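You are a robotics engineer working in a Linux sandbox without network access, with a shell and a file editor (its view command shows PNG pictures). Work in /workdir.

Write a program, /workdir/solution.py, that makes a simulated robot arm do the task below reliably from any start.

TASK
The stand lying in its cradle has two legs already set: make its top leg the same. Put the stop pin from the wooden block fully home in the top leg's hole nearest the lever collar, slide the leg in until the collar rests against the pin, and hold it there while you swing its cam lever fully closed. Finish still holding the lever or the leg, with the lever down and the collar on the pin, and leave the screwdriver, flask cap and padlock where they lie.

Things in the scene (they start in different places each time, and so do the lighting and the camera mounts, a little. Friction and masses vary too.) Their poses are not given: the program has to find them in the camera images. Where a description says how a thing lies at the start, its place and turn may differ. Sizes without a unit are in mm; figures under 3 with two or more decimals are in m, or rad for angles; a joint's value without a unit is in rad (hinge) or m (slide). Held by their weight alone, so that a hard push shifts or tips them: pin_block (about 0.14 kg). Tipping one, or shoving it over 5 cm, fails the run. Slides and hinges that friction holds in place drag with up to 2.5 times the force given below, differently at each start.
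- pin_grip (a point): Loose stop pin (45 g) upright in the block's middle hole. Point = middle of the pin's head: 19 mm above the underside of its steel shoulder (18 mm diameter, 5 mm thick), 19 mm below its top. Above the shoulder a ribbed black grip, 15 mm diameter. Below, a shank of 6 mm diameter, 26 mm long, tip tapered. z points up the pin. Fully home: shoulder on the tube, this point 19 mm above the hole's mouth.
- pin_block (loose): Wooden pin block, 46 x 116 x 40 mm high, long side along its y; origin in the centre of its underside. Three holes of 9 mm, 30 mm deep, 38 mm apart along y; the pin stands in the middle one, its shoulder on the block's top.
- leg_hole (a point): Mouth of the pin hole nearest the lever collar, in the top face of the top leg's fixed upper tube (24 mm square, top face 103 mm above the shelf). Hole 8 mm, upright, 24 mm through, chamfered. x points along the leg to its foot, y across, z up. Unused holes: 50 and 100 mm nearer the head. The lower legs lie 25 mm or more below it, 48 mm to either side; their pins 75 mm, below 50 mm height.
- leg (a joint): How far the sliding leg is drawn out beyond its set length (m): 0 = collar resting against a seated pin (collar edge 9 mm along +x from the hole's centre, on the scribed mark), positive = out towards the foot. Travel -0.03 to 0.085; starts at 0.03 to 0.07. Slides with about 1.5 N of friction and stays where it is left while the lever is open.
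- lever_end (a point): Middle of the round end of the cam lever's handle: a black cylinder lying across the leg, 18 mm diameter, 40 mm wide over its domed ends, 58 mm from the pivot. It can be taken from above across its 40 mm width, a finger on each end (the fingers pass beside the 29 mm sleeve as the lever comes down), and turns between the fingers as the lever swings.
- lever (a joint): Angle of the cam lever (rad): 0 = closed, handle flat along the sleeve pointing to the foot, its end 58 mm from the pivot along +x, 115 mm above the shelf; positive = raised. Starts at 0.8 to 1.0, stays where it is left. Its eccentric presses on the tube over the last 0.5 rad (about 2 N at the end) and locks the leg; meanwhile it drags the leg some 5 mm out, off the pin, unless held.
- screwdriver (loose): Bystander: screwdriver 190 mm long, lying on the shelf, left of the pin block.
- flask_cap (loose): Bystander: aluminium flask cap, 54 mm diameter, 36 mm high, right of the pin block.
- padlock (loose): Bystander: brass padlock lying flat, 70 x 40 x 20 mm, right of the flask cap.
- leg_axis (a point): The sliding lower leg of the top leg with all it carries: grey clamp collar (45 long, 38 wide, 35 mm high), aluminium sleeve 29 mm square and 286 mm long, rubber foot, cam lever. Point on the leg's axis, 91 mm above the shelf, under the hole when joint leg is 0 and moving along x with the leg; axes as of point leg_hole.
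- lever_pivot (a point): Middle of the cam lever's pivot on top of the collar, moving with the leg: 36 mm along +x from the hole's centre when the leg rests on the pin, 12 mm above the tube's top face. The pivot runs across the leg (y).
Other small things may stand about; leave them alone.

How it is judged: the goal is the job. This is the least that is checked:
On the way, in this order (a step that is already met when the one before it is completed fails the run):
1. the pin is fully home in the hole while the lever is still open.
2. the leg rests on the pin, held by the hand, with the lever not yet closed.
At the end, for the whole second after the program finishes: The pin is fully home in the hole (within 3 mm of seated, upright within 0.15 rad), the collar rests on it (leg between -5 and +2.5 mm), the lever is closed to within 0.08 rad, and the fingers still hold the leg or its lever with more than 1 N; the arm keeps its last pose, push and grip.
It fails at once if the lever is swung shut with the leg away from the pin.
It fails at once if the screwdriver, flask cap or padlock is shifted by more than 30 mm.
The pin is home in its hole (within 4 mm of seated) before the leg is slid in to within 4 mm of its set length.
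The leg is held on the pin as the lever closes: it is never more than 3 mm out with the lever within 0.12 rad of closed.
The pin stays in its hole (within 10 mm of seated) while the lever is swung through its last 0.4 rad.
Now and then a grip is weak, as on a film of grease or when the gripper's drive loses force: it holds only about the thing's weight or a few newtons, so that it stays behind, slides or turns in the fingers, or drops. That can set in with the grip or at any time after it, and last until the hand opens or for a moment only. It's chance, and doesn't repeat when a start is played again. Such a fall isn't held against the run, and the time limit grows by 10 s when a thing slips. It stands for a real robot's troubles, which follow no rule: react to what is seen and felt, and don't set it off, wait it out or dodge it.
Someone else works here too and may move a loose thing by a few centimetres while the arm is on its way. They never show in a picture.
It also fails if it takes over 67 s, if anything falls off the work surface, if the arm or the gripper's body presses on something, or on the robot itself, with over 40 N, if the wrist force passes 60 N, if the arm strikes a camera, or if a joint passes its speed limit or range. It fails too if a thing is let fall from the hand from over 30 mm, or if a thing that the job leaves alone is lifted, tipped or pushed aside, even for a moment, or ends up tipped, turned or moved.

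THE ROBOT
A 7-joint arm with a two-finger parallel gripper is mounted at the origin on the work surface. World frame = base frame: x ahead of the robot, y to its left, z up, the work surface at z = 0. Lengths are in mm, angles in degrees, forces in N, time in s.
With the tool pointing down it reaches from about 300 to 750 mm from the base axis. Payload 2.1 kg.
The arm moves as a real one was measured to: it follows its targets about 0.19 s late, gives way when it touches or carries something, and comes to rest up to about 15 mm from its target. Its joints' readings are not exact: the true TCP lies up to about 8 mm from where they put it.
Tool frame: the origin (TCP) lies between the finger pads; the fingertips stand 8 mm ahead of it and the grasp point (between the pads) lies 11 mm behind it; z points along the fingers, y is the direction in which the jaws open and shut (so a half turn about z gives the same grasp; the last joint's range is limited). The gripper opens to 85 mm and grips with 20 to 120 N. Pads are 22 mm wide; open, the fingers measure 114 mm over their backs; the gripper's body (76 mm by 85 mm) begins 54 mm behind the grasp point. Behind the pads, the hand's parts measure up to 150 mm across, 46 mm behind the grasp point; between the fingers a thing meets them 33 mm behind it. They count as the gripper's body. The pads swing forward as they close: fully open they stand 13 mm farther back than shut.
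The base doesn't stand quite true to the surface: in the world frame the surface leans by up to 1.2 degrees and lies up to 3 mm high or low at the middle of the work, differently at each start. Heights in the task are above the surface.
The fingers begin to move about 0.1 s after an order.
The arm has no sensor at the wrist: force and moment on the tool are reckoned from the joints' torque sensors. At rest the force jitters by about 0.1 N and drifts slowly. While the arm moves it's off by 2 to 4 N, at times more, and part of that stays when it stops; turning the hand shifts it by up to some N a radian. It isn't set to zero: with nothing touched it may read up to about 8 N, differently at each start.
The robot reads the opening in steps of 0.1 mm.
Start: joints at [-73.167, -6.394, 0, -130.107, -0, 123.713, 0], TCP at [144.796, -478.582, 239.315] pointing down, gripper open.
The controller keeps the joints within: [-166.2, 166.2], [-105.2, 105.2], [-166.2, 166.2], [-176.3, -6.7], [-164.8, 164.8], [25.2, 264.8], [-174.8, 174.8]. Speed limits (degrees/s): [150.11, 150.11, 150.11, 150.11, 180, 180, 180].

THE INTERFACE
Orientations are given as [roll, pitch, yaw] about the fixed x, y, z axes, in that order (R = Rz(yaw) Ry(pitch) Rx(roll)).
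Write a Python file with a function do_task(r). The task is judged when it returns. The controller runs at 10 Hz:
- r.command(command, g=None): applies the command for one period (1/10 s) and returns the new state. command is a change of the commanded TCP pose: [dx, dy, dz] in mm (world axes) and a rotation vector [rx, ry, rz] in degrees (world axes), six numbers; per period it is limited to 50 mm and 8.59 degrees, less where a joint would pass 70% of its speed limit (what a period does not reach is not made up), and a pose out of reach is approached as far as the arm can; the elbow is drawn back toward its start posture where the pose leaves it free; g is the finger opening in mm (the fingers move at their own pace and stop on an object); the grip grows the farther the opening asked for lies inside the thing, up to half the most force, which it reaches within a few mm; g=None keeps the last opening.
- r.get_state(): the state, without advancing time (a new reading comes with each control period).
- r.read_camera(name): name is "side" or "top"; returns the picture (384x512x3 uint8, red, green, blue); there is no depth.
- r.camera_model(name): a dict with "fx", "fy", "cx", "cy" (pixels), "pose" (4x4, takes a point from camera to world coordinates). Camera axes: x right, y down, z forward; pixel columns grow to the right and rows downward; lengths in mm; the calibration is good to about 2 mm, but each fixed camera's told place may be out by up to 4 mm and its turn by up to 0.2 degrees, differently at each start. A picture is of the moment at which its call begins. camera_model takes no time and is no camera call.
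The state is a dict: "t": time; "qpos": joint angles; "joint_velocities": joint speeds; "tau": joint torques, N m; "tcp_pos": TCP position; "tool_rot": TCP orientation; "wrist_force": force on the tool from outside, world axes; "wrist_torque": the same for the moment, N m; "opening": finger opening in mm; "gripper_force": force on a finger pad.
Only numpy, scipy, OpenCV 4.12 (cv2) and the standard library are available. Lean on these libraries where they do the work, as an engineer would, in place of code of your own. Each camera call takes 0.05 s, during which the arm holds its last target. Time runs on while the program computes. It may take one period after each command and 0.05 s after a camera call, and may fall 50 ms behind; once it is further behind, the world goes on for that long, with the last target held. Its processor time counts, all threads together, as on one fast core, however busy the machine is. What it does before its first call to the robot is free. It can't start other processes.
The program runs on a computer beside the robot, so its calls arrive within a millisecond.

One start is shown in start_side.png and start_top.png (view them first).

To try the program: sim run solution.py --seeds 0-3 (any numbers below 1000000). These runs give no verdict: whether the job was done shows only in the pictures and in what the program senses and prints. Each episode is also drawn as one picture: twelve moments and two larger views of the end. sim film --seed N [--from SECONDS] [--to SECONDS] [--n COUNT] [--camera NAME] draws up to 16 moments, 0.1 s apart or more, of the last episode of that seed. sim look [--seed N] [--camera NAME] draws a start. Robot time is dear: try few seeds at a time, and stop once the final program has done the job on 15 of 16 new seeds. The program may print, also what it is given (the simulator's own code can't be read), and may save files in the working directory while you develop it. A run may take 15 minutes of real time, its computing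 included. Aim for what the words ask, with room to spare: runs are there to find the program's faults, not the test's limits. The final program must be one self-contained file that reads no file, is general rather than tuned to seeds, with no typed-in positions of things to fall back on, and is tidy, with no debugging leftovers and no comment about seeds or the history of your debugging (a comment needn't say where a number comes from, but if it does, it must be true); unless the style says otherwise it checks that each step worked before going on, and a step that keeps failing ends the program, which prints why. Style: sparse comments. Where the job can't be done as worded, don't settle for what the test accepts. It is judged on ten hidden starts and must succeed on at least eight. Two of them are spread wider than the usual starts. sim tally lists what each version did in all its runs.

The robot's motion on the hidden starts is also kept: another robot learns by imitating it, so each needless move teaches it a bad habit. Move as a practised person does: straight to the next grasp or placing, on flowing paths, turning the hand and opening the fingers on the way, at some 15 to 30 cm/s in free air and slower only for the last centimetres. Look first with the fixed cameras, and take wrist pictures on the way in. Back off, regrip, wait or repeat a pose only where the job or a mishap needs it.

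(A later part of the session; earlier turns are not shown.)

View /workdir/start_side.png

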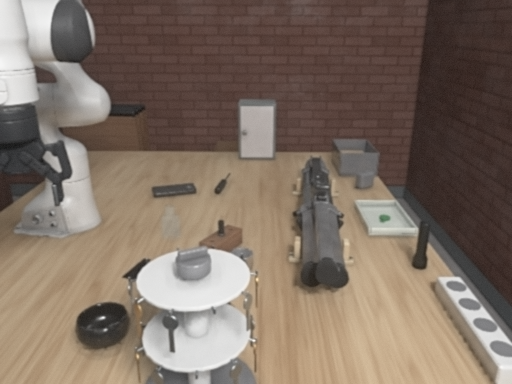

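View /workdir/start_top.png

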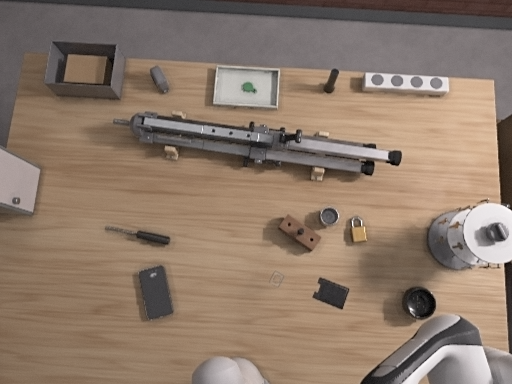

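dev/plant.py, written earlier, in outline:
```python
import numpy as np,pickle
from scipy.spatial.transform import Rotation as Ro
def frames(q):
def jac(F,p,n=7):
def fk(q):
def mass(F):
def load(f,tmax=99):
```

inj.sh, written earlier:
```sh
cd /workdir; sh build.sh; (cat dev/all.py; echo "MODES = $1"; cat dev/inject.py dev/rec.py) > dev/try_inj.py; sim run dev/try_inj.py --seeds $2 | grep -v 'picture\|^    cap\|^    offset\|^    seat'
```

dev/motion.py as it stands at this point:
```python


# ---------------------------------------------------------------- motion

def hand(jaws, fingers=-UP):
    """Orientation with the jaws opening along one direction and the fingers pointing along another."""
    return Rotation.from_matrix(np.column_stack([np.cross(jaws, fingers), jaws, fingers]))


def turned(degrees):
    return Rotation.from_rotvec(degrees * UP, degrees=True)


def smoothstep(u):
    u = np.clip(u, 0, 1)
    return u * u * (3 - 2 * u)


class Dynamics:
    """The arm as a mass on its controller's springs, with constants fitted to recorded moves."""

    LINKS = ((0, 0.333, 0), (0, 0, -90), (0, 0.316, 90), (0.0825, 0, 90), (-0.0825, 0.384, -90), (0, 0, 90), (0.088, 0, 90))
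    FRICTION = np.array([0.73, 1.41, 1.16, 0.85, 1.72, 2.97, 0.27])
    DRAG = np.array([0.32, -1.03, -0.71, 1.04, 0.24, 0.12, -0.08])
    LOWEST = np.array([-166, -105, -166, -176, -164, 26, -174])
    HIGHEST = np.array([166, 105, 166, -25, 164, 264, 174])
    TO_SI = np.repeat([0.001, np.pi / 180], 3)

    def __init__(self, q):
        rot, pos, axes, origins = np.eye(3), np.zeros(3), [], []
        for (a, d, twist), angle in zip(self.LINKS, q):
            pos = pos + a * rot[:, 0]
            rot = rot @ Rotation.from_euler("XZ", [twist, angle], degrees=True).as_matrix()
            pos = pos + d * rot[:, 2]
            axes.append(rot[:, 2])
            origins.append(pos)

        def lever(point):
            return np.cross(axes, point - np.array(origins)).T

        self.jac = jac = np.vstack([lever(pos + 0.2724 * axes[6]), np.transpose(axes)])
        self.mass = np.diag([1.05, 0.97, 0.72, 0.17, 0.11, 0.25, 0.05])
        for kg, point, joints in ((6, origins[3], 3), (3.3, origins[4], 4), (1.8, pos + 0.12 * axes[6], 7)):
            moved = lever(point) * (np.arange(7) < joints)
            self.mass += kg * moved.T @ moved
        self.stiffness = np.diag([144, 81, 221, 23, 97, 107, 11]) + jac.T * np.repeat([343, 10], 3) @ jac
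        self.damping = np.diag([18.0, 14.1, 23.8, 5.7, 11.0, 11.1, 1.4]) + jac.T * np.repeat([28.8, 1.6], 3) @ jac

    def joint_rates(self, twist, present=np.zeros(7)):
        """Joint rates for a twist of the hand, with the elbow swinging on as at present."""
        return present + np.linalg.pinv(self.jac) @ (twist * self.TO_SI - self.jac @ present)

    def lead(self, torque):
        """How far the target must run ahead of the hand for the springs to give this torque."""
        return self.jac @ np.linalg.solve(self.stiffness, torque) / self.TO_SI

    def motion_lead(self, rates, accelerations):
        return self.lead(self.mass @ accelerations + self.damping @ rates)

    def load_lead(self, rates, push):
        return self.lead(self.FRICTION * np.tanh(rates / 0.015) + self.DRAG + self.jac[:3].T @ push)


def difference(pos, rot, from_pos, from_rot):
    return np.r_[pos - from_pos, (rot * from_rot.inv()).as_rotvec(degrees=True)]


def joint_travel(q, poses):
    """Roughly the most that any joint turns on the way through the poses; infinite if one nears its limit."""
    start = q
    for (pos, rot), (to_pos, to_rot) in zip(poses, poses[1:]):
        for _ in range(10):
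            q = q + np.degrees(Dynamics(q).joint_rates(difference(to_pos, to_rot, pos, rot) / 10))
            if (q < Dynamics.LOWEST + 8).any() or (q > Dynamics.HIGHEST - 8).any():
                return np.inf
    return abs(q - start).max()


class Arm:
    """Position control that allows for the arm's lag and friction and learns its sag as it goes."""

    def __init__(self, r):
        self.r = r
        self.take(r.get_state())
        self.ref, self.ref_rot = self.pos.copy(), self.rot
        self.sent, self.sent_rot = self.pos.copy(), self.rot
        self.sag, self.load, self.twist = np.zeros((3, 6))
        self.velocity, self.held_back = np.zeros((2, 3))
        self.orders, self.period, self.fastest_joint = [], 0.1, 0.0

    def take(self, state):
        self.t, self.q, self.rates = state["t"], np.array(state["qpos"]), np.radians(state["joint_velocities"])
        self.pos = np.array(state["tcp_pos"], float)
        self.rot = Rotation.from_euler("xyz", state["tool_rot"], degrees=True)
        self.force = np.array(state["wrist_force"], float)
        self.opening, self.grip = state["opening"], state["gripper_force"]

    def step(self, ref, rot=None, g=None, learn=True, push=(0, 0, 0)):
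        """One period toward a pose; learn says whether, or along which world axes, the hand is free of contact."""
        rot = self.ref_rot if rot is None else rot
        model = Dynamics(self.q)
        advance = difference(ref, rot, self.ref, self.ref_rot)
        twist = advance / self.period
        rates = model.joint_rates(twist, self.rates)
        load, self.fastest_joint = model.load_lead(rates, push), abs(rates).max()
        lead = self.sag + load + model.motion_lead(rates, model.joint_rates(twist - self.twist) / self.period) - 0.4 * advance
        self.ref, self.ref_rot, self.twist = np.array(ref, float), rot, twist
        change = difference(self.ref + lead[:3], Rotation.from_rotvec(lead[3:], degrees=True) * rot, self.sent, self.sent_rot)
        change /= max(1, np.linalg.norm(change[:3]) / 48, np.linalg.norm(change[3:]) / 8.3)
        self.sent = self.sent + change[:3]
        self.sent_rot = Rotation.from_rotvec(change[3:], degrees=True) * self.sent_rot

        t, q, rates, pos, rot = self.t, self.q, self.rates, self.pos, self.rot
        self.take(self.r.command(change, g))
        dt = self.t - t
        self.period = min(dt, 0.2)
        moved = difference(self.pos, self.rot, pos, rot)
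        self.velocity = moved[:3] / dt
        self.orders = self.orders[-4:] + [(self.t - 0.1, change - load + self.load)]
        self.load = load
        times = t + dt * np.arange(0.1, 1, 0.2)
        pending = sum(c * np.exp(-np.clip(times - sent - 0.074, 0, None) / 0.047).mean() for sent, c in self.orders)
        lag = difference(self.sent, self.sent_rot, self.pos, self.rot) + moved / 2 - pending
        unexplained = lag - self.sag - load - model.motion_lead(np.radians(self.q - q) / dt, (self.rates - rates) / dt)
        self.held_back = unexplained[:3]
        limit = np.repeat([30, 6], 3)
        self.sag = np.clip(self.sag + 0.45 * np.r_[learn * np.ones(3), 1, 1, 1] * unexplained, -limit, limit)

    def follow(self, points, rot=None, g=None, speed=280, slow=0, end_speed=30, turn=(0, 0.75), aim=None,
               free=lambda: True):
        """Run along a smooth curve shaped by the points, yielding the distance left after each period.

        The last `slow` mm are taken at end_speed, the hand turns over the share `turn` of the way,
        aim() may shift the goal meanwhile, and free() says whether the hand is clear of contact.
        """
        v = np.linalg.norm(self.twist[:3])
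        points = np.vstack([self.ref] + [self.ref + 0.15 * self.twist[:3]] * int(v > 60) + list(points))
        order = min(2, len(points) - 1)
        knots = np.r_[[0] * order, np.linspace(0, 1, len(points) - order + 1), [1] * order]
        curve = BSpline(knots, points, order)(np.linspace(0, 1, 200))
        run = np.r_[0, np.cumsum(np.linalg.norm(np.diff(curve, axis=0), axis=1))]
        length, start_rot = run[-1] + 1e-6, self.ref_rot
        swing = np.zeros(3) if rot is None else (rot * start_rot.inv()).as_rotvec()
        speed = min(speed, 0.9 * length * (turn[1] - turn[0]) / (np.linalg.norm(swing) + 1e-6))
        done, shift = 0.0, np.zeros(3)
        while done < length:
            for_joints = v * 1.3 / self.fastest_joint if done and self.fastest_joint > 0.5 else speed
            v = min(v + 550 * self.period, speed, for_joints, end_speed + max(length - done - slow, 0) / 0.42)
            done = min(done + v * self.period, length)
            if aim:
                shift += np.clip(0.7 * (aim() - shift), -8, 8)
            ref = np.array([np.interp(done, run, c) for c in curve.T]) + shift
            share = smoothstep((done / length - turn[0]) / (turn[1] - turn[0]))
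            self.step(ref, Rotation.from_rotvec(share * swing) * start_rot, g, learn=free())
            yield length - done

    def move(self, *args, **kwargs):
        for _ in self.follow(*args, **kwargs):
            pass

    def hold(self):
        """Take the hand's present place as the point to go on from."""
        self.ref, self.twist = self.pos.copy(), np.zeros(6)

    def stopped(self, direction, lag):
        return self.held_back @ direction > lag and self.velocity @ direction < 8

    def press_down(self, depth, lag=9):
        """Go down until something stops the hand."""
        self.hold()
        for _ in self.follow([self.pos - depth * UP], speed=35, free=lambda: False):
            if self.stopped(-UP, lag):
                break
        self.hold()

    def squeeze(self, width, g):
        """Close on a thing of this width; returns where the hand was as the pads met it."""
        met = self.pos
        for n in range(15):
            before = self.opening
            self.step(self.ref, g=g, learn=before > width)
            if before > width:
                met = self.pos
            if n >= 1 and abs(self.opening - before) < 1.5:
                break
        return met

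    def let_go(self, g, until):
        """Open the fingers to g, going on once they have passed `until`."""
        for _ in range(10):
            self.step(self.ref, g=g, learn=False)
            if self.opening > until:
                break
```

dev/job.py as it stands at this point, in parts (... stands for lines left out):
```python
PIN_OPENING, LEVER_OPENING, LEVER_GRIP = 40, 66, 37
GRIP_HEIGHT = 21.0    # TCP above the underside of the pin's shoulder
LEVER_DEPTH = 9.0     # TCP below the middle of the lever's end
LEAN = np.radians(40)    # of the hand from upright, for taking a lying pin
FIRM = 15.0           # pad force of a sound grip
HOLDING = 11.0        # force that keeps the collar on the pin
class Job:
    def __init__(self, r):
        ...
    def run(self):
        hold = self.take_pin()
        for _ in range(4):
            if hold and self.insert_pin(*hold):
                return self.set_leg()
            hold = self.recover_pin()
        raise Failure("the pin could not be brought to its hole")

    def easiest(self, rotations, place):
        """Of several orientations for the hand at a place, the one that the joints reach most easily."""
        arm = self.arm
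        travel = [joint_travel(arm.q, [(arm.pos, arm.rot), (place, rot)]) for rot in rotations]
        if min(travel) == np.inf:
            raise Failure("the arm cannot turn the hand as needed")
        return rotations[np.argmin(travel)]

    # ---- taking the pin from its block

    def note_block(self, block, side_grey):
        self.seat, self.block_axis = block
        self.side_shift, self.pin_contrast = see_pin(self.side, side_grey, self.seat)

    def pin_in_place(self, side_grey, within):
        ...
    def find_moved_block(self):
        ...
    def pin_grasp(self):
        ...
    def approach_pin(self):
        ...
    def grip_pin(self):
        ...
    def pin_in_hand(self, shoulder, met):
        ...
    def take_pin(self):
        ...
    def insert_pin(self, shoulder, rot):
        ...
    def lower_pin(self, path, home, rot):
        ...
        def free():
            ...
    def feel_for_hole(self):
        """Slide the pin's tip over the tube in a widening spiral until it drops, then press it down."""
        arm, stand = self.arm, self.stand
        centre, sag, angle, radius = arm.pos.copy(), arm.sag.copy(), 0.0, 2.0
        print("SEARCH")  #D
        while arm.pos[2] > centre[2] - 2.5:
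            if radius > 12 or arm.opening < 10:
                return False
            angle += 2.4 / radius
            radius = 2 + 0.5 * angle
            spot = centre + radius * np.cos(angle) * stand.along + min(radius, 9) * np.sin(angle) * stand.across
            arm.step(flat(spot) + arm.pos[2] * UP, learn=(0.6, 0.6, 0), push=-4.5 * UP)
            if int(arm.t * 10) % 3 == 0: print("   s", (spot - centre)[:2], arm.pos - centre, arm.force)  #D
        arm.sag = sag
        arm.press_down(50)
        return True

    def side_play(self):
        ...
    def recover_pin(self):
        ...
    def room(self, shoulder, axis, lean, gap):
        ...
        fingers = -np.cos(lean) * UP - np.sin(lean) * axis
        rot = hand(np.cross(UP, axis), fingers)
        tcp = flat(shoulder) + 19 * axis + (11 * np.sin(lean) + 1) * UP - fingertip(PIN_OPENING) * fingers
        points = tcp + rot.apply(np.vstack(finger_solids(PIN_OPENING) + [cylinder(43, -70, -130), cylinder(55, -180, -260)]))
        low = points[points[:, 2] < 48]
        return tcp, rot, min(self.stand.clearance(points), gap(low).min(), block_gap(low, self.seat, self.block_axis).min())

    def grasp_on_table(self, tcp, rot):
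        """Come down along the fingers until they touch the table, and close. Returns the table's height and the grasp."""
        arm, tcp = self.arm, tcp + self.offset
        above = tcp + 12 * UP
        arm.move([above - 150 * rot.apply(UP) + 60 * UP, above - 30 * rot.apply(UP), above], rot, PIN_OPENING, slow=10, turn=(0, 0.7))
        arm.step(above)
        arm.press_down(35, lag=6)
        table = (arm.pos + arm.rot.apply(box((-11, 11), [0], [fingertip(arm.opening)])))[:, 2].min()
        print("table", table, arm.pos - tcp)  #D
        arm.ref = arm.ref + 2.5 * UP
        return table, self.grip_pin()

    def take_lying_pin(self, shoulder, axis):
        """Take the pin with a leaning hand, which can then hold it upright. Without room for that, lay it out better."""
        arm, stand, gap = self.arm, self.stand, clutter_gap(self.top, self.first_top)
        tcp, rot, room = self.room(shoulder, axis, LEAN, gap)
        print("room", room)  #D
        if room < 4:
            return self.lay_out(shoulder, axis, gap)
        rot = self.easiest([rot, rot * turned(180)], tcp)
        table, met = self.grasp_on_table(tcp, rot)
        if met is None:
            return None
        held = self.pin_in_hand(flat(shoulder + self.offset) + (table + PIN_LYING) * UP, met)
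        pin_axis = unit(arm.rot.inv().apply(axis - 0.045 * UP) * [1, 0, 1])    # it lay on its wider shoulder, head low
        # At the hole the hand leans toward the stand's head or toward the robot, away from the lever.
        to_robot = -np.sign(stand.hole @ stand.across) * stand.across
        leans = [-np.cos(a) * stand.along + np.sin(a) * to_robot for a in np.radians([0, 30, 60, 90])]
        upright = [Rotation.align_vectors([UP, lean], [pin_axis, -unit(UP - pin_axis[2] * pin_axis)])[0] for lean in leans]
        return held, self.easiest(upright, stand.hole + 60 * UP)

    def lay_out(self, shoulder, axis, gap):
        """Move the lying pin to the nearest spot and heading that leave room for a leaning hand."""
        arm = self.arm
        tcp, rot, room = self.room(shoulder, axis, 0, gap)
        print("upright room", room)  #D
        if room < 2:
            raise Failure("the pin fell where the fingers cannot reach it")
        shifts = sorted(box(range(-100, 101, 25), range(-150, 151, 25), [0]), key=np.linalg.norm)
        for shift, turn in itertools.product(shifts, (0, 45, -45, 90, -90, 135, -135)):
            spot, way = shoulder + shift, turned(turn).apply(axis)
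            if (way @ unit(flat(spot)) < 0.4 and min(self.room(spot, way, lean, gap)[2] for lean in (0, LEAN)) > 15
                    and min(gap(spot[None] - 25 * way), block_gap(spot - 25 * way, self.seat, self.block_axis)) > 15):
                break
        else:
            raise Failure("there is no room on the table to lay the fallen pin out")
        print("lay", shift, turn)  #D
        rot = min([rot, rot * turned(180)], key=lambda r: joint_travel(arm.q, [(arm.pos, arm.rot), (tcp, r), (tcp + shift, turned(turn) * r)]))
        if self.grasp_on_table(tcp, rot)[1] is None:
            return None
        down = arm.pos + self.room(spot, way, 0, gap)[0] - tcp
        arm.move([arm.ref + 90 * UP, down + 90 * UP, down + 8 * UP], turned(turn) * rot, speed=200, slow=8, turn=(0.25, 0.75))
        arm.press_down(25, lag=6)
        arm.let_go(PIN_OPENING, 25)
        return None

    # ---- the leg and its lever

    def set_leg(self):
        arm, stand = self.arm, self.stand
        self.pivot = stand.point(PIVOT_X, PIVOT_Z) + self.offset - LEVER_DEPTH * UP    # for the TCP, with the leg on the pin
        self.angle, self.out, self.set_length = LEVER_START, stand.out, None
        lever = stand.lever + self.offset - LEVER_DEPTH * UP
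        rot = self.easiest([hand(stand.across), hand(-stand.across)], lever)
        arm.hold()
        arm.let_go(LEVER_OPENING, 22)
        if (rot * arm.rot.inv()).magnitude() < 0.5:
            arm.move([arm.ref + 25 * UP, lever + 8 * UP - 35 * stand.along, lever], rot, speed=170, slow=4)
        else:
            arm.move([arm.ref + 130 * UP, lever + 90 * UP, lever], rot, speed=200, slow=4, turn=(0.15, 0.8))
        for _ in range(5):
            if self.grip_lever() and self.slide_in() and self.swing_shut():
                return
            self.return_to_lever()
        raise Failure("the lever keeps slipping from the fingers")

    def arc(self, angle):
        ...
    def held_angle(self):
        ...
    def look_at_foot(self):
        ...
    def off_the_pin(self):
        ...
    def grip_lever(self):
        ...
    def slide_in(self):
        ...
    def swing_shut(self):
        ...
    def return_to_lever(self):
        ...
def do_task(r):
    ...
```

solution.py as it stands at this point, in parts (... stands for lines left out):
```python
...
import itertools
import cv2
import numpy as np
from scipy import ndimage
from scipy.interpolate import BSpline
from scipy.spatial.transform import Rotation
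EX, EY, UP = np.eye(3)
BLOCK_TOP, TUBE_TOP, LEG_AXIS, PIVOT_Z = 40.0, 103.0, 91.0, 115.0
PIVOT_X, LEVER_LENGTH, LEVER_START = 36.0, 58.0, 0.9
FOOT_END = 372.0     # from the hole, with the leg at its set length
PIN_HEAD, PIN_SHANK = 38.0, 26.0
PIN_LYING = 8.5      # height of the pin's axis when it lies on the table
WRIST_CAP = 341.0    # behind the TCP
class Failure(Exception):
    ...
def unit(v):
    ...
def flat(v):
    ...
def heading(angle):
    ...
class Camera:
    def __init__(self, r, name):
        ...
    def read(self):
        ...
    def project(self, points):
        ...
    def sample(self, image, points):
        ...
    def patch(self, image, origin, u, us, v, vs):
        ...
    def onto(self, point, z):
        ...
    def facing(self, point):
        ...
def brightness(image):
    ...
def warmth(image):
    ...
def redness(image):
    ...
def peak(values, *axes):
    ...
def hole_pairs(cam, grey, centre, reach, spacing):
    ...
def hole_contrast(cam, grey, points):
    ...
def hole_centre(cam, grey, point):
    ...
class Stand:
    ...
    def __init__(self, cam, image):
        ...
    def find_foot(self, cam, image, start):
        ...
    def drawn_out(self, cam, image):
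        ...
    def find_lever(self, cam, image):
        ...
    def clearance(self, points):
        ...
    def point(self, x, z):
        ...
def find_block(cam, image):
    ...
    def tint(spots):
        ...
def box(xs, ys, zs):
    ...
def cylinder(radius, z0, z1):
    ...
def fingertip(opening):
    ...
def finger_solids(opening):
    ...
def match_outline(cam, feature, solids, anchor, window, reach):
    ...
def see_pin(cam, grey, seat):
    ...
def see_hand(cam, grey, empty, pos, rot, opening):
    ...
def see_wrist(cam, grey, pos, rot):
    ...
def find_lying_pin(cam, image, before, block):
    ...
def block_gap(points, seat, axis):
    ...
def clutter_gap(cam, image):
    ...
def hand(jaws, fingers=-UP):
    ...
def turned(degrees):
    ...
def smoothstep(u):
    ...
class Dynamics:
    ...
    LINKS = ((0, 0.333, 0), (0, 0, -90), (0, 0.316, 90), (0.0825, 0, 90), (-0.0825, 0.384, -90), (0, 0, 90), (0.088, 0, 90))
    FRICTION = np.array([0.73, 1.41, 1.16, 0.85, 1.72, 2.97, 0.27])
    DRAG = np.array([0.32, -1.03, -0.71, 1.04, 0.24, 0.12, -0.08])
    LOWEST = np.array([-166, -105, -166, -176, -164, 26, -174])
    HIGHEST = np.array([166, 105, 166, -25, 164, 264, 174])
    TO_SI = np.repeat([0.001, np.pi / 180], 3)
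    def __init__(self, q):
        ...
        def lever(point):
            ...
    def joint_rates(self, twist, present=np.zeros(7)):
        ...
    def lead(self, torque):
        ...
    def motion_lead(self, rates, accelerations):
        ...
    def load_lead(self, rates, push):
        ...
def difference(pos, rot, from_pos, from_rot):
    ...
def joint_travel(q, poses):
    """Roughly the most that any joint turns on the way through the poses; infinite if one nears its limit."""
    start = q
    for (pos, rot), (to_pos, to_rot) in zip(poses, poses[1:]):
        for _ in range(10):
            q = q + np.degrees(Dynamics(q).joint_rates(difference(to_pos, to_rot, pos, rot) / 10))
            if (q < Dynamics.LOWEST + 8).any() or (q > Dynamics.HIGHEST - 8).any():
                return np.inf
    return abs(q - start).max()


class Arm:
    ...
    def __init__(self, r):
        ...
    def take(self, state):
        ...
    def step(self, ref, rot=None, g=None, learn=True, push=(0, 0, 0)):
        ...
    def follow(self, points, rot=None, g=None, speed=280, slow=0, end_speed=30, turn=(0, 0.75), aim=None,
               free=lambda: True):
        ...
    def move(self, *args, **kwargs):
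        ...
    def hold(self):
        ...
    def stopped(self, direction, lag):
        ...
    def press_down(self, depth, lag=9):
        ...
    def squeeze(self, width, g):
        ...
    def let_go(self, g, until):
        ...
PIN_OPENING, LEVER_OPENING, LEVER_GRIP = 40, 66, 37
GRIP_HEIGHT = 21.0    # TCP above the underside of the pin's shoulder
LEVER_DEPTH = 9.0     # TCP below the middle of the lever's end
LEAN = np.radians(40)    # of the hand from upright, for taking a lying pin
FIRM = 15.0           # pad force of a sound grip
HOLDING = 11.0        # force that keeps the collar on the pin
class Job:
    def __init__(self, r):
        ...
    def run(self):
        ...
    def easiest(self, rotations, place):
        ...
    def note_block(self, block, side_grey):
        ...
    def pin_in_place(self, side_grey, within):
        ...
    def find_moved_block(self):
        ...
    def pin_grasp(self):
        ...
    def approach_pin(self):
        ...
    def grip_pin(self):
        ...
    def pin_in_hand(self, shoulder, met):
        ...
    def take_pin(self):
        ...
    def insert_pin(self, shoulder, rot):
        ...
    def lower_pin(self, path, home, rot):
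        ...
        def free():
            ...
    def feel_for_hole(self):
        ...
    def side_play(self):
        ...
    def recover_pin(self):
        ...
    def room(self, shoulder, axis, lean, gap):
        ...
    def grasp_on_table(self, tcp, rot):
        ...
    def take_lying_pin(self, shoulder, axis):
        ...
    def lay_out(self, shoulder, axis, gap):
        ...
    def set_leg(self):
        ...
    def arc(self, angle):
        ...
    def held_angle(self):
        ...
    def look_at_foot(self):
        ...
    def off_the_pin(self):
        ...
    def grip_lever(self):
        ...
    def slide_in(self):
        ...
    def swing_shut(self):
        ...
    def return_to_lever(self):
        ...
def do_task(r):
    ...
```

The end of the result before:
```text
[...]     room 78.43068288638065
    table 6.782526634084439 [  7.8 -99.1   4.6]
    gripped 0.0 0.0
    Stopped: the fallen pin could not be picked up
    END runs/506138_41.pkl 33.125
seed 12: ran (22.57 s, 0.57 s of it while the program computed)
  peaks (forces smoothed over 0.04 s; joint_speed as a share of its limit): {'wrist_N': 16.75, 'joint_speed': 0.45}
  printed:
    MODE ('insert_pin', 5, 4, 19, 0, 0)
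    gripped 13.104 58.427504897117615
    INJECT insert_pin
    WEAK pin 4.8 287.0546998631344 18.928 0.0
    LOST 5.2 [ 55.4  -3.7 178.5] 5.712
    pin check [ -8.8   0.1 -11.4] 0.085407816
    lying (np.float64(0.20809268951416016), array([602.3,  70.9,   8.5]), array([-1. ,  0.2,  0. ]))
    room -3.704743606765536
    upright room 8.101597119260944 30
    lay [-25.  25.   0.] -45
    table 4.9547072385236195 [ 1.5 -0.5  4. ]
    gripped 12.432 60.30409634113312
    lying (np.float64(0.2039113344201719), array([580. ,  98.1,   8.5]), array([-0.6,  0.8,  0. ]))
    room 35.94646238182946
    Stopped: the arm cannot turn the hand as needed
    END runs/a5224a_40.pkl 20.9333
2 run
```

```bash
cd /workdir/dev; python3 -c "
from plant import *
for s,p,R in load('runs/506138_41.pkl')[100:250:5]: print('%.1f'%s['t'],s['tcp_pos'].round(),(p-s['tcp_pos']).round(),s['tool_rot'].round(),s['qpos'].round(),s['wrist_force'].round())
ns={};exec(open('all.py').read().replace('return np.inf','print(\"lim\",q);return np.inf'),ns);globals().update(ns)
s=load('runs/a5224a_40.pkl')[-1][0];ax=np.array([-.6,.8,0]);rot=hand(np.cross(UP,ax),-np.cos(LEAN)*UP-np.sin(LEAN)*ax);print(s['qpos'])
for r in (rot,rot*turned(180)): print(joint_travel(s['qpos'],[(s['tcp_pos'],Ro.from_euler('xyz',s['tool_rot'],degrees=True)),(np.array([570,113,14]),r)]))
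"
```

```text
11.7 [317. -22. 201.] [26. 39. -9.] [-180.    0.  162.] [ -43.  -48.   41. -162.   33.  118.  168.] [2. 5. 2.]
12.2 [354.  76. 161.] [  8.   2. -40.] [179.  -1. 160.] [ -49.  -47.   63. -156.   50.  119.  174.] [4. 3. 4.]
12.7 [355.  75.  67.] [ 11.   9. -17.] [-179.    0.  160.] [ -63.  -41.   87. -157.   63.  133.  170.] [3. 5. 3.]
13.2 [360.  84.  32.] [ 8.  0. -6.] [180.   0. 160.] [ -72.  -38.   98. -156.   68.  139.  166.] [3. 5. 4.]
13.7 [359.  80.  20.] [12. -2. -6.] [-180.   -0.  160.] [ -76.  -38.  103. -155.   70.  141.  165.] [3. 5. 5.]
14.2 [359.  73.  15.] [ 6.  6. -1.] [180.  -0. 160.] [ -79.  -36.  105. -155.   71.  142.  163.] [2. 3. 3.]
14.7 [360.  82.  24.] [-2.  7. 26.] [-180.   -1.  160.] [ -76.  -36.  102. -155.   67.  141.  167.] [ 3.  3. -1.]
15.2 [352.  83.  75.] [  5. -12.  32.] [179.  -3. 155.] [ -63.  -42.   84. -156.   63.  128.  173.] [5. 4. 1.]
15.7 [339.  81.  88.] [ 48. -49.  12.] [174. -10. 138.] [ -71.  -79.   83. -156.   84.   87.  175.] [2. 6. 1.]
16.2 [363. -14.  62.] [  4. 109. -21.] [-178.    4.  134.] [ -75.  -93.   91. -156.   90.   92.  174.] [3. 2. 2.]
16.7 [352.  20.  26.] [10. 76. -5.] [178.   0. 135.] [ -74.  -73.   96. -158.   91.  108.  173.] [3. 2. 2.]
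17.2 [349. -32.  15.] [19. 83. -8.] [178.  -1. 135.] [ -86.  -67.   98. -157.   90.  113.  164.] [-12.  13.  31.]
17.7 [342. -76.  19.] [12. 76. 23.] [-180.   -0.  134.] [ -92.  -63.   98. -157.   86.  117.  160.] [2. 4. 1.]
18.2 [346. -95.  88.] [-2. 78. 22.] [179.   0. 135.] [ -88.  -57.   83. -158.   71.  117.  161.] [4. 3. 1.]
18.7 [ 321. -129.  144.] [12. 60. 23.] [179.  -1. 136.] [ -86.  -54.   68. -158.   57.  115.  160.] [3. 5. 1.]
19.2 [ 301. -182.  191.] [ 8. 57.  7.] [-180.   -0.  154.] [ -84.  -46.   53. -157.   40.  118.  144.] [3. 5. 1.]
19.7 [ 273. -242.  211.] [ 8. 50.  6.] [-180.   -1. -175.] [ -78.  -34.   36. -154.   22.  123.  116.] [4. 4. 2.]
20.2 [ 244. -307.  226.] [ 7. 48.  4.] [-180.   -1. -137.] [ -71.  -26.   20. -150.   10.  125.   78.] [2. 7. 2.]
20.7 [ 216. -370.  236.] [ 3. 50.  4.] [-179.   -0. -102.] [ -67.  -19.    6. -144.    4.  126.   39.] [2. 6. 2.]
21.2 [ 187. -436.  240.] [-2. 48.  1.] [-180.   -1.  -72.] [ -66.  -12.   -1. -136.    0.  125.    5.] [2. 4. 2.]
21.7 [ 157. -500.  239.] [ 1. 59.  3.] [-180.   -0.  -55.] [ -67.   -2.   -6. -126.   -0.  123.  -17.] [2. 3. 2.]
22.5 [ 145. -528.  238.] [ 14. 101.   6.] [179.   0. -53.] [ -68.    1.   -6. -121.   -1.  123.  -20.] [1. 4. 2.]
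23.0 [ 199. -424.  227.] [ 32. 123.  -5.] [-178.    8.  -59.] [ -65.   -5.   -0. -129.    1.  116.   -7.] [1. 3. 3.]
23.5 [ 261. -304.  203.] [ 33. 132. -10.] [-171.   26.  -70.] [ -61.   -2.    3. -130.   15.  103.    7.] [0. 1. 3.]
24.0 [ 317. -179.  159.] [ 20. 118. -39.] [-168.   37.  -75.] [ -55.   -2.    8. -140.   29.  108.   15.] [0. 2. 4.]
24.5 [ 323. -115.   65.] [ 19.  89. -17.] [-168.   37.  -75.] [ -49.    6.   10. -149.   38.  124.   10.] [1. 3. 3.]
25.0 [330. -97.  35.] [16. 83. -9.] [-168.   37.  -75.] [ -46.   10.   11. -149.   41.  130.    9.] [-0.  3.  5.]
25.5 [332. -91.  27.] [ 19.  34. -13.] [-168.   37.  -75.] [ -45.   12.   11. -149.   43.  131.    8.] [-1.  5.  3.]
26.0 [ 341. -136.   19.] [15. 27.  3.] [-167.   37.  -75.] [ -47.   16.    8. -143.   40.  129.    7.] [ 0. 11. 13.]
26.5 [ 337. -189.   18.] [ 7. 82. 27.] [-168.   35.  -75.] [ -50.   19.    6. -138.   34.  127.    7.] [2. 5. 2.]
[ -43.1    -7.6   -29.32 -130.4    -4.6   123.81    3.51]
lim [ -35.99  -29.2    -2.78 -172.96  -16.45  158.93   40.54]
inf
lim [ -36.36  -27.93  -11.83 -169.89   21.42  152.82   70.18]
inf
```

```bash
cd /workdir/dev; python3 - <<'E'
s=open('motion.py').read()
s=s.replace("def press_down(self, depth, lag=9):","def press_down(self, depth, speed, lag):").replace("speed=35, free","speed=speed, free")
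s=s.replace("            yield length - done\n","            if abs(self.sag[:3]).max() > 29:\n                raise Failure(\"the arm cannot follow its path\")\n            yield length - done\n")
s=s.replace("        for _ in range(10):\n            q = q + np.degrees(Dynamics(q).joint_rates(difference(to_pos, to_rot, pos, rot) / 10))","        for _ in range(8):\n            q = q + np.degrees(Dynamics(q).joint_rates(difference(to_pos, to_rot, pos, rot) / 8))")
s=s.replace("[-166, -105, -166, -176, -164, 26, -174]","[-158, -97, -158, -163, -150, 35, -160]").replace("[166, 105, 166, -25, 164, 264, 174]","[158, 97, 158, -35, 150, 250, 160]").replace("LOWEST + 8","LOWEST").replace("HIGHEST - 8","HIGHEST")
open('motion.py','w').write(s)
s=open('job.py').read()
a=s.index("    def easiest(");b=s.index("    # ---- taking the pin from")
s=s[:a]+'''    def easiest(self, rotations, place, then=lambda rot: []):
        """Of several orientations for the hand at a place, the one the joints reach most easily, or None."""
        arm = self.arm
        travel = [joint_travel(arm.q, [(arm.pos, arm.rot), (flat(place) + 250 * UP, rot), (place, rot)] + then(rot))
                  for rot in rotations]
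        return rotations[np.argmin(travel)] if min(travel) < np.inf else None

'''+s[b:]
s=s.replace("arm.press_down(50)","arm.press_down(50, 35, 9)")
a=s.index("    def grasp_on_table(");b=s.index("    # ---- the leg and")
s=s[:a]+'''    def grasp_on_table(self, tcp, rot):
        """Come down along the fingers until they touch the table, and close. Returns the table's height and the grasp."""
        arm, above, back = self.arm, tcp + self.offset + 16 * UP, -rot.apply(UP)
        arm.move([flat(above + 60 * back) + 270 * UP, above + 40 * back, above], rot, TABLE_OPENING, slow=8, turn=(0, 0.65))
        arm.step(above)
        arm.press_down(40, 14, 5)
        table = (arm.pos + arm.rot.apply(box((-11, 11), [0], [fingertip(arm.opening)])))[:, 2].min()
        print("table", table, arm.pos - above)  #D
        arm.step(arm.ref + 2 * UP, learn=False)
        return table, self.grip_pin()

    def take_lying_pin(self, shoulder, axis):
        """Take the pin with a leaning hand, which can then hold it upright. Without room for that, lay it out better."""
        arm, stand, gap = self.arm, self.stand, clutter_gap(self.top, self.first_top)
        tcp, rot, room = self.room(shoulder, axis, LEAN, gap)
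        pin_axis = unit(axis - 0.045 * UP)    # it lies on its wider shoulder, head low
        # At the hole the hand leans toward the stand's head or toward the robot, away from the lever.
        to_robot = -np.sign(stand.hole @ stand.across) * stand.across
        leans = [-np.cos(a) * stand.along + np.sin(a) * to_robot for a in np.radians([0, 30, 60, 90])]
        rightings = [Rotation.align_vectors([UP, lean], [pin_axis, UP], [np.inf, 1])[0] for lean in leans]
        plans = [(joint_travel(arm.q, [(arm.pos, arm.rot), (tcp + 230 * UP, grasp), (stand.hole + 110 * UP, righting * grasp)]), grasp, righting)
                 for grasp in (rot, rot * turned(180)) for righting in rightings
                 if room > 4 and self.easiest([grasp], tcp) is not None]
        travel, grasp, righting = min(plans, key=lambda plan: plan[0], default=(np.inf, None, None))
        print("room", room, [round(p[0], 0) for p in plans])  #D
        if travel == np.inf:
            return self.lay_out(shoulder, axis, gap)
        table, met = self.grasp_on_table(tcp, grasp)
        if met is None or arm.opening < 11:
            return None
        return self.pin_in_hand(flat(shoulder + self.offset) + (table + PIN_LYING) * UP, met), righting * arm.rot

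    def lay_out(self, shoulder, axis, gap):
        """Move the lying pin to the nearest spot and heading that leave room for a leaning hand."""
        arm = self.arm
        at = max((19, 30, 8, -14), key=lambda at: min(self.room(shoulder, axis, 0, gap, at)[2], 6))
        tcp, upright, room = self.room(shoulder, axis, 0, gap, at)
        print("upright room", room, at)  #D
        if room < 1:
            raise Failure("the pin fell where the fingers cannot reach it")
        shifts = sorted(box(range(-100, 151, 25), range(-150, 151, 25), [0]), key=np.linalg.norm)
        for shift, turn in itertools.product(shifts, (0, 45, -45, 90, -90, 135, -135)):
            spot, way = shoulder + shift, turned(turn).apply(axis)
            tip = spot - 25 * way
            if (np.linalg.norm(spot) < 430 or abs(way @ unit(spot)) > 0.5
                    or min(gap(tip[None])[0], block_gap(tip, self.seat, self.block_axis)) < 15
                    or any(self.room(spot, way, lean, gap)[2] < 15 for lean in (LEAN, 0))):
                continue
            goal = self.room(spot, way, 0, gap, at)[0]
            rot = self.easiest([upright, upright * turned(180)], tcp, lambda rot: [(goal, turned(turn) * rot)])
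            if rot is not None:
                break
        else:
            raise Failure("there is no room on the table to lay the fallen pin out")
        print("lay", shift, turn)  #D
        if self.grasp_on_table(tcp, rot)[1] is not None:
            down = arm.pos + goal - tcp
            arm.move([arm.ref + 90 * UP, down + 90 * UP, down + 8 * UP], turned(turn) * rot, speed=200, slow=8, turn=(0.25, 0.75))
            arm.press_down(25, 14, 5)
            arm.let_go(TABLE_OPENING, 25)
        return None

'''+s[b:]
s=s.replace("        rot = self.easiest([hand(stand.across), hand(-stand.across)], lever)\n","""        rot = self.easiest([hand(stand.across), hand(-stand.across)], lever)
        if rot is None:
            raise Failure("the arm cannot reach the lever")
""")
open('job.py','w').write(s)
E
cd ..;  sh inj.sh "{'a5224a':('insert_pin',5,4,19,0,0),'506138':('insert_pin',5,4,19,0,0),'73b089':('insert_pin',6,4,19,0,0),'98a326':('insert_pin',4,4,19,0,0)}" 0,1,10,12
```

```text
seed 0: ran (18.21 s, 0.06 s of it while the program computed)
  peaks (forces smoothed over 0.04 s; joint_speed as a share of its limit): {'wrist_N': 17.35, 'joint_speed': 0.37}
  printed:
    MODE ('insert_pin', 4, 4, 19, 0, 0)
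    gripped 13.216000000000001 58.399847745895386
    INJECT insert_pin
    WEAK pin 4.6083 361.3096222156123 18.928 0.0
    LOST 5.0083 [ 28.9   7.6 171.3] 5.712
    gripped 13.104 59.279789328575134
    maxF in hole 0.4 at mouth [-0.  -0.7 30.6]
    INSERTED [ 1.4 -1.   2.1] delta [197.9  62.5  63. ]
    lever 37.744 38.12522001564503
    slid 67.0 of 63.6 rise 2.0
    DONE x 55.8 z -3.5 r 56.9 out -1.3 -> -1.2 grip 38.8
    END runs/98a326_43.pkl 16.8583
seed 1: ran (37.51 s, 0.61 s of it while the program computed)
  peaks (forces smoothed over 0.04 s; joint_speed as a share of its limit): {'wrist_N': 17.52, 'joint_speed': 0.69}
  printed:
    MODE ('insert_pin', 6, 4, 19, 0, 0)
    gripped 13.216000000000001 58.39546859264374
    INJECT insert_pin
    WEAK pin 4.5083 359.03641210000586 18.928 0.0
    LOST 4.9083 [ 56.4  59.6 170.5] 5.712
    pin check [ 0.8  0.  -5.3] 0.10507185
    lying (np.float64(0.16529782379374786), array([368.3, -95.8,   8.5]), array([0.9, 0.4, 0. ]))
    room -20.805374073475804 []
    upright room 18.558253674590468 19
    lay [ 75. 125.   0.] 45
    table 4.955085730467946 [-0.2  0.6 -9.9]
    gripped 12.544 58.33463430404663
    lying (np.float64(0.1963512956215243), array([442.2,  29.6,   8.5]), array([0.4, 0.9, 0. ]))
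    room 43.51229545263158 [np.float64(136.0), np.float64(129.0), np.float64(129.0), np.float64(86.0)]
    table 2.478520093767372 [ -0.8  -0.8 -12.4]
    gripped 12.208 59.94446933269501
    maxF in hole 1.9 at mouth [ 1.5  0.  30. ]
    play [np.float64(2.7424956145261112), np.float64(3.293136653880784)] [5.6 0.5 8.1]
    Stopped: the arm cannot follow its path
    END runs/73b089_44.pkl 36.2083
seed 10: ran (10.42 s, 0.37 s of it while the program computed)
  peaks (forces smoothed over 0.04 s; joint_speed as a share of its limit): {'wrist_N': 2.89, 'joint_speed': 0.35}
  printed:
    MODE ('insert_pin', 5, 4, 19, 0, 0)
    gripped 13.216000000000001 58.39923799037933
    INJECT insert_pin
    WEAK pin 4.65 333.37478652283875 18.928 0.0
    LOST 5.05 [ 59.4  -4.4 177.4] 5.712
    pin check [ -2.1  -0.1 -14. ] 0.1339945
    lying (np.float64(0.15874959899158012), array([335.8,  89.3,   8.5]), array([ 0.9, -0.3,  0. ]))
    room -10.420947933778953 []
    upright room 38.26051012555682 19
    Stopped: there is no room on the table to lay the fallen pin out
    END runs/506138_42.pkl 8.7
seed 12: ran (46.38 s, 0.78 s of it while the program computed)
  peaks (forces smoothed over 0.04 s; joint_speed as a share of its limit): {'wrist_N': 12.05, 'joint_speed': 0.44}
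  printed:
    MODE ('insert_pin', 5, 4, 19, 0, 0)
    gripped 13.104 58.427504897117615
    INJECT insert_pin
    WEAK pin 4.8 287.0546998631344 18.928 0.0
    LOST 5.2 [ 55.4  -3.7 178.5] 5.712
    pin check [ -8.8   0.1 -11.4] 0.085407816
    lying (np.float64(0.20809268951416016), array([602.3,  70.9,   8.5]), array([-1. ,  0.2,  0. ]))
    room -3.704743606765536 []
    upright room 8.101597119260944 30
    lay [-25.  25.   0.] -45
    table 5.0085566553991745 [ -0.4  -1.2 -12. ]
    gripped 12.319999999999999 59.553712606430054
    lying (np.float64(0.21097485070089692), array([577. ,  95.4,   8.5]), array([-0.5,  0.9,  0. ]))
    room 36.320704296483115 []
    upright room 16.337429276149138 19
    lay [0. 0. 0.] 0
    table 4.67106159813539 [ -0.6  -1.1 -12.3]
    gripped 12.432 60.601465702056885
    lying (np.float64(0.20411614538396447), array([576.5,  94.1,   8.5]), array([-0.5,  0.9,  0. ]))
    room 36.258637269290894 []
    upright room 16.71972826925419 19
    lay [0. 0. 0.] 0
    table 4.682611057030247 [ -0.6  -1.2 -12.3]
    gripped 12.432 60.51011323928833
    Stopped: the fallen pin could not be picked up
    END runs/a5224a_45.pkl 45.075
4 run
```

```bash
cd /workdir/dev; python3 - <<'E'
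s=open('motion.py').read()
s=s.replace("-158, -163, -150","-158, -169, -150")
s=s.replace("abs(rates).max()\n","max(abs(rates).max(), 1.1 * abs(self.rates).max())\n")
s=s.replace('''            if abs(self.sag[:3]).max() > 29:
                raise Failure("the arm cannot follow its path")
''','')
s=s.replace('''        limit = np.repeat([30, 6], 3)
        self.sag = np.clip(self.sag + 0.45 * np.r_[learn * np.ones(3), 1, 1, 1] * unexplained, -limit, limit)
''','''        self.sag = self.sag + 0.45 * np.r_[learn * np.ones(3), 1, 1, 1] * unexplained
        if np.linalg.norm(self.sag[:3]) > 100:
            raise Failure("the arm cannot follow its path")
        if np.linalg.norm([last_force, self.force] - self.idle_force, axis=1).min() > 35:
            raise Failure("the hand is pressing on something")
''')
s=s.replace("t, q, rates, pos, rot = self.t, self.q, self.rates, self.pos, self.rot","t, q, rates, pos, rot, last_force = self.t, self.q, self.rates, self.pos, self.rot, self.force")
s=s.replace("        self.ref, self.ref_rot = self.pos.copy(), self.rot\n","        self.idle_force = self.force\n        self.ref, self.ref_rot = self.pos.copy(), self.rot\n")
open('motion.py','w').write(s)
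s=open('job.py').read()
s=s.replace('''        travel = [joint_travel(arm.q, [(arm.pos, arm.rot), (flat(place) + 250 * UP, rot), (place, rot)] + then(rot))
                  for rot in rotations]
''','''        travel = [joint_travel(arm.q, self.way_to(place, rot) + then(rot)) for rot in rotations]
''').replace('''or None."""
        arm = self.arm
        travel = [joint_travel(arm.q,''','''or None."""
        travel = [joint_travel(self.arm.q,''')
s=s.replace('''    def easiest(''','''    def way_to(self, place, rot):
        """Rough poses on the way over to a place, turning the hand late."""
        arm, over = self.arm, flat(place) + 250 * UP
        return [(arm.pos, arm.rot), ((arm.pos + over) / 2, arm.rot), (over, rot), (place, rot)]

    def easiest(''')
a=s.index("        plans = [(");b=s.index("        travel, grasp, righting =")
s=s[:a]+'''        plans = [(joint_travel(arm.q, self.way_to(tcp, grasp) + [(tcp + 150 * UP, grasp), (stand.hole + 110 * UP, righting * grasp)]),
                  grasp, righting) for grasp in (rot, rot * turned(180)) for righting in rightings if room > 4]
'''+s[b:]
s=s.replace("slow=8, turn=(0, 0.65))","slow=8, turn=(0.3, 0.75))")
s=s.replace("if (np.linalg.norm(spot) < 430 or","if (not (turn or shift.any()) or np.linalg.norm(spot) < 430 or")
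open('job.py','w').write(s)
E
cd ..;  sh inj.sh "{'a5224a':('insert_pin',5,4,19,0,0),'506138':('insert_pin',5,4,19,0,0),'73b089':('insert_pin',6,4,19,0,0)}" 1,10,12
```

```text
seed 1: ran (47.94 s, 0.64 s of it while the program computed)
  peaks (forces smoothed over 0.04 s; joint_speed as a share of its limit): {'wrist_N': 19.89, 'joint_speed': 0.69}
  printed:
    MODE ('insert_pin', 6, 4, 19, 0, 0)
    gripped 13.216000000000001 58.39610695838928
    INJECT insert_pin
    WEAK pin 4.5 359.037895341866 18.928 0.0
    LOST 4.9 [ 56.3  59.4 170.6] 5.712
    pin check [ 1.4  0.1 -5.4] 0.106008686
    lying (np.float64(0.16649927627749558), array([373.4, -93.7,   8.5]), array([0.9, 0.3, 0. ]))
    room -20.272783822282765 []
    upright room 15.512629938422776 19
    lay [ 75. 125.   0.] 45
    table 5.116557914303727 [-0.9 -0.5 -9.9]
    gripped 12.432 60.15909433364868
    lying (np.float64(0.18838455406903046), array([448.2,  30.1,   8.5]), array([0.4, 0.9, 0. ]))
    room 41.259866729935126 [inf, inf, inf, inf, np.float64(140.0), np.float64(133.0), np.float64(144.0), np.float64(81.0)]
    table 2.4736362206562053 [ -0.7  -1.1 -12.6]
    gripped 12.319999999999999 60.05623698234558
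    maxF in hole 4.0 at mouth [ 1.6 -0.2 29.1]
    play [np.float64(2.67477004123664), np.float64(3.094146110912057)] [5.5 0.4 7.4]
    lever 37.744 37.0285352692008
    slid 46.5 of 42.1 rise 1.3
    DONE x 56.1 z 0.7 r 55.4 out -2.5 -> -2.5 grip 37.7
    END runs/73b089_48.pkl 46.5917
seed 10: ran (10.52 s, 0.47 s of it while the program computed)
  peaks (forces smoothed over 0.04 s; joint_speed as a share of its limit): {'wrist_N': 2.89, 'joint_speed': 0.35}
  printed:
    MODE ('insert_pin', 5, 4, 19, 0, 0)
    gripped 13.216000000000001 58.39923799037933
    INJECT insert_pin
    WEAK pin 4.65 333.37478652283875 18.928 0.0
    LOST 5.05 [ 59.4  -4.4 177.4] 5.712
    pin check [ -2.1  -0.1 -14. ] 0.1339945
    lying (np.float64(0.15874959899158012), array([335.8,  89.3,   8.5]), array([ 0.9, -0.3,  0. ]))
    room -10.420947933778953 []
    upright room 38.26051012555682 19
    Stopped: there is no room on the table to lay the fallen pin out
    END runs/506138_46.pkl 8.7
seed 12: ran (48.8 s, 0.6 s of it while the program computed)
  peaks (forces smoothed over 0.04 s; joint_speed as a share of its limit): {'wrist_N': 20.62, 'joint_speed': 0.66}
  printed:
    MODE ('insert_pin', 5, 4, 19, 0, 0)
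    gripped 13.104 58.427504897117615
    INJECT insert_pin
    WEAK pin 4.8 287.0546998631344 18.928 0.0
    LOST 5.2 [ 55.4  -3.7 178.5] 5.712
    pin check [ -8.8   0.1 -11.4] 0.085407816
    lying (np.float64(0.20809268951416016), array([602.3,  70.9,   8.5]), array([-1. ,  0.2,  0. ]))
    room -3.704743606765536 []
    upright room 8.101597119260944 30
    lay [-25.  25.   0.] -45
    table 5.007115452002771 [ -0.4  -1.3 -12. ]
    gripped 12.319999999999999 59.55285429954529
    lying (np.float64(0.21015982026035346), array([577.2,  95.7,   8.5]), array([-0.5,  0.9,  0. ]))
    room 36.21560287055851 [np.float64(87.0), np.float64(81.0), inf, inf, inf, inf, inf, inf]
    table 1.1424751784515639 [ -0.2  -1.2 -15.9]
    gripped 12.319999999999999 61.05985840915196
    maxF in hole 14.1 at mouth [ 1.9 -0.7 33.2]
    SEARCH
       s [ 2.3 -1.3] [ 0.7 -0.3  0. ] [-1.5  6.4 13. ]
       s [-1.2  3.6] [2.  1.5 0.6] [3.6 0.5 5.5]
       s [-4.1 -2.3] [-0.2 -0.2  0.5] [4.5 4.  4.4]
       s [ 2.1 -5. ] [-0.2 -1.1  0.4] [2.3 3.8 6.6]
       s [6.  0.6] [ 0.5 -0.2  0.5] [1.4 2.6 5.9]
       s [2.  6.3] [1.7 0.5 0.7] [0.7 0.3 6.1]
       s [-4.9  5.3] [0.5 1.2 0.7] [3.2 2.2 3.9]
       s [-7.6 -1.2] [-3.7  1.5  0.6] [4.1 2.9 6.2]
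       s [-3.8 -7.2] [-4.6 -0.1  0.6] [3.7 4.3 4. ]
       s [ 3.2 -7.9] [-3.7 -4.4 -1.6] [3.3 3.8 1.8]
    play [np.float64(0.624220569732971), np.float64(2.6206930202305165)] [ 1.2 -4.   8.5]
    lever 37.744 37.36193999648094
    slid 46.0 of 47.0 rise -0.1
    DONE x 58.0 z 1.7 r 56.4 out 0.5 -> 0.6 grip 38.2
    END runs/a5224a_47.pkl 47.45
3 run
```

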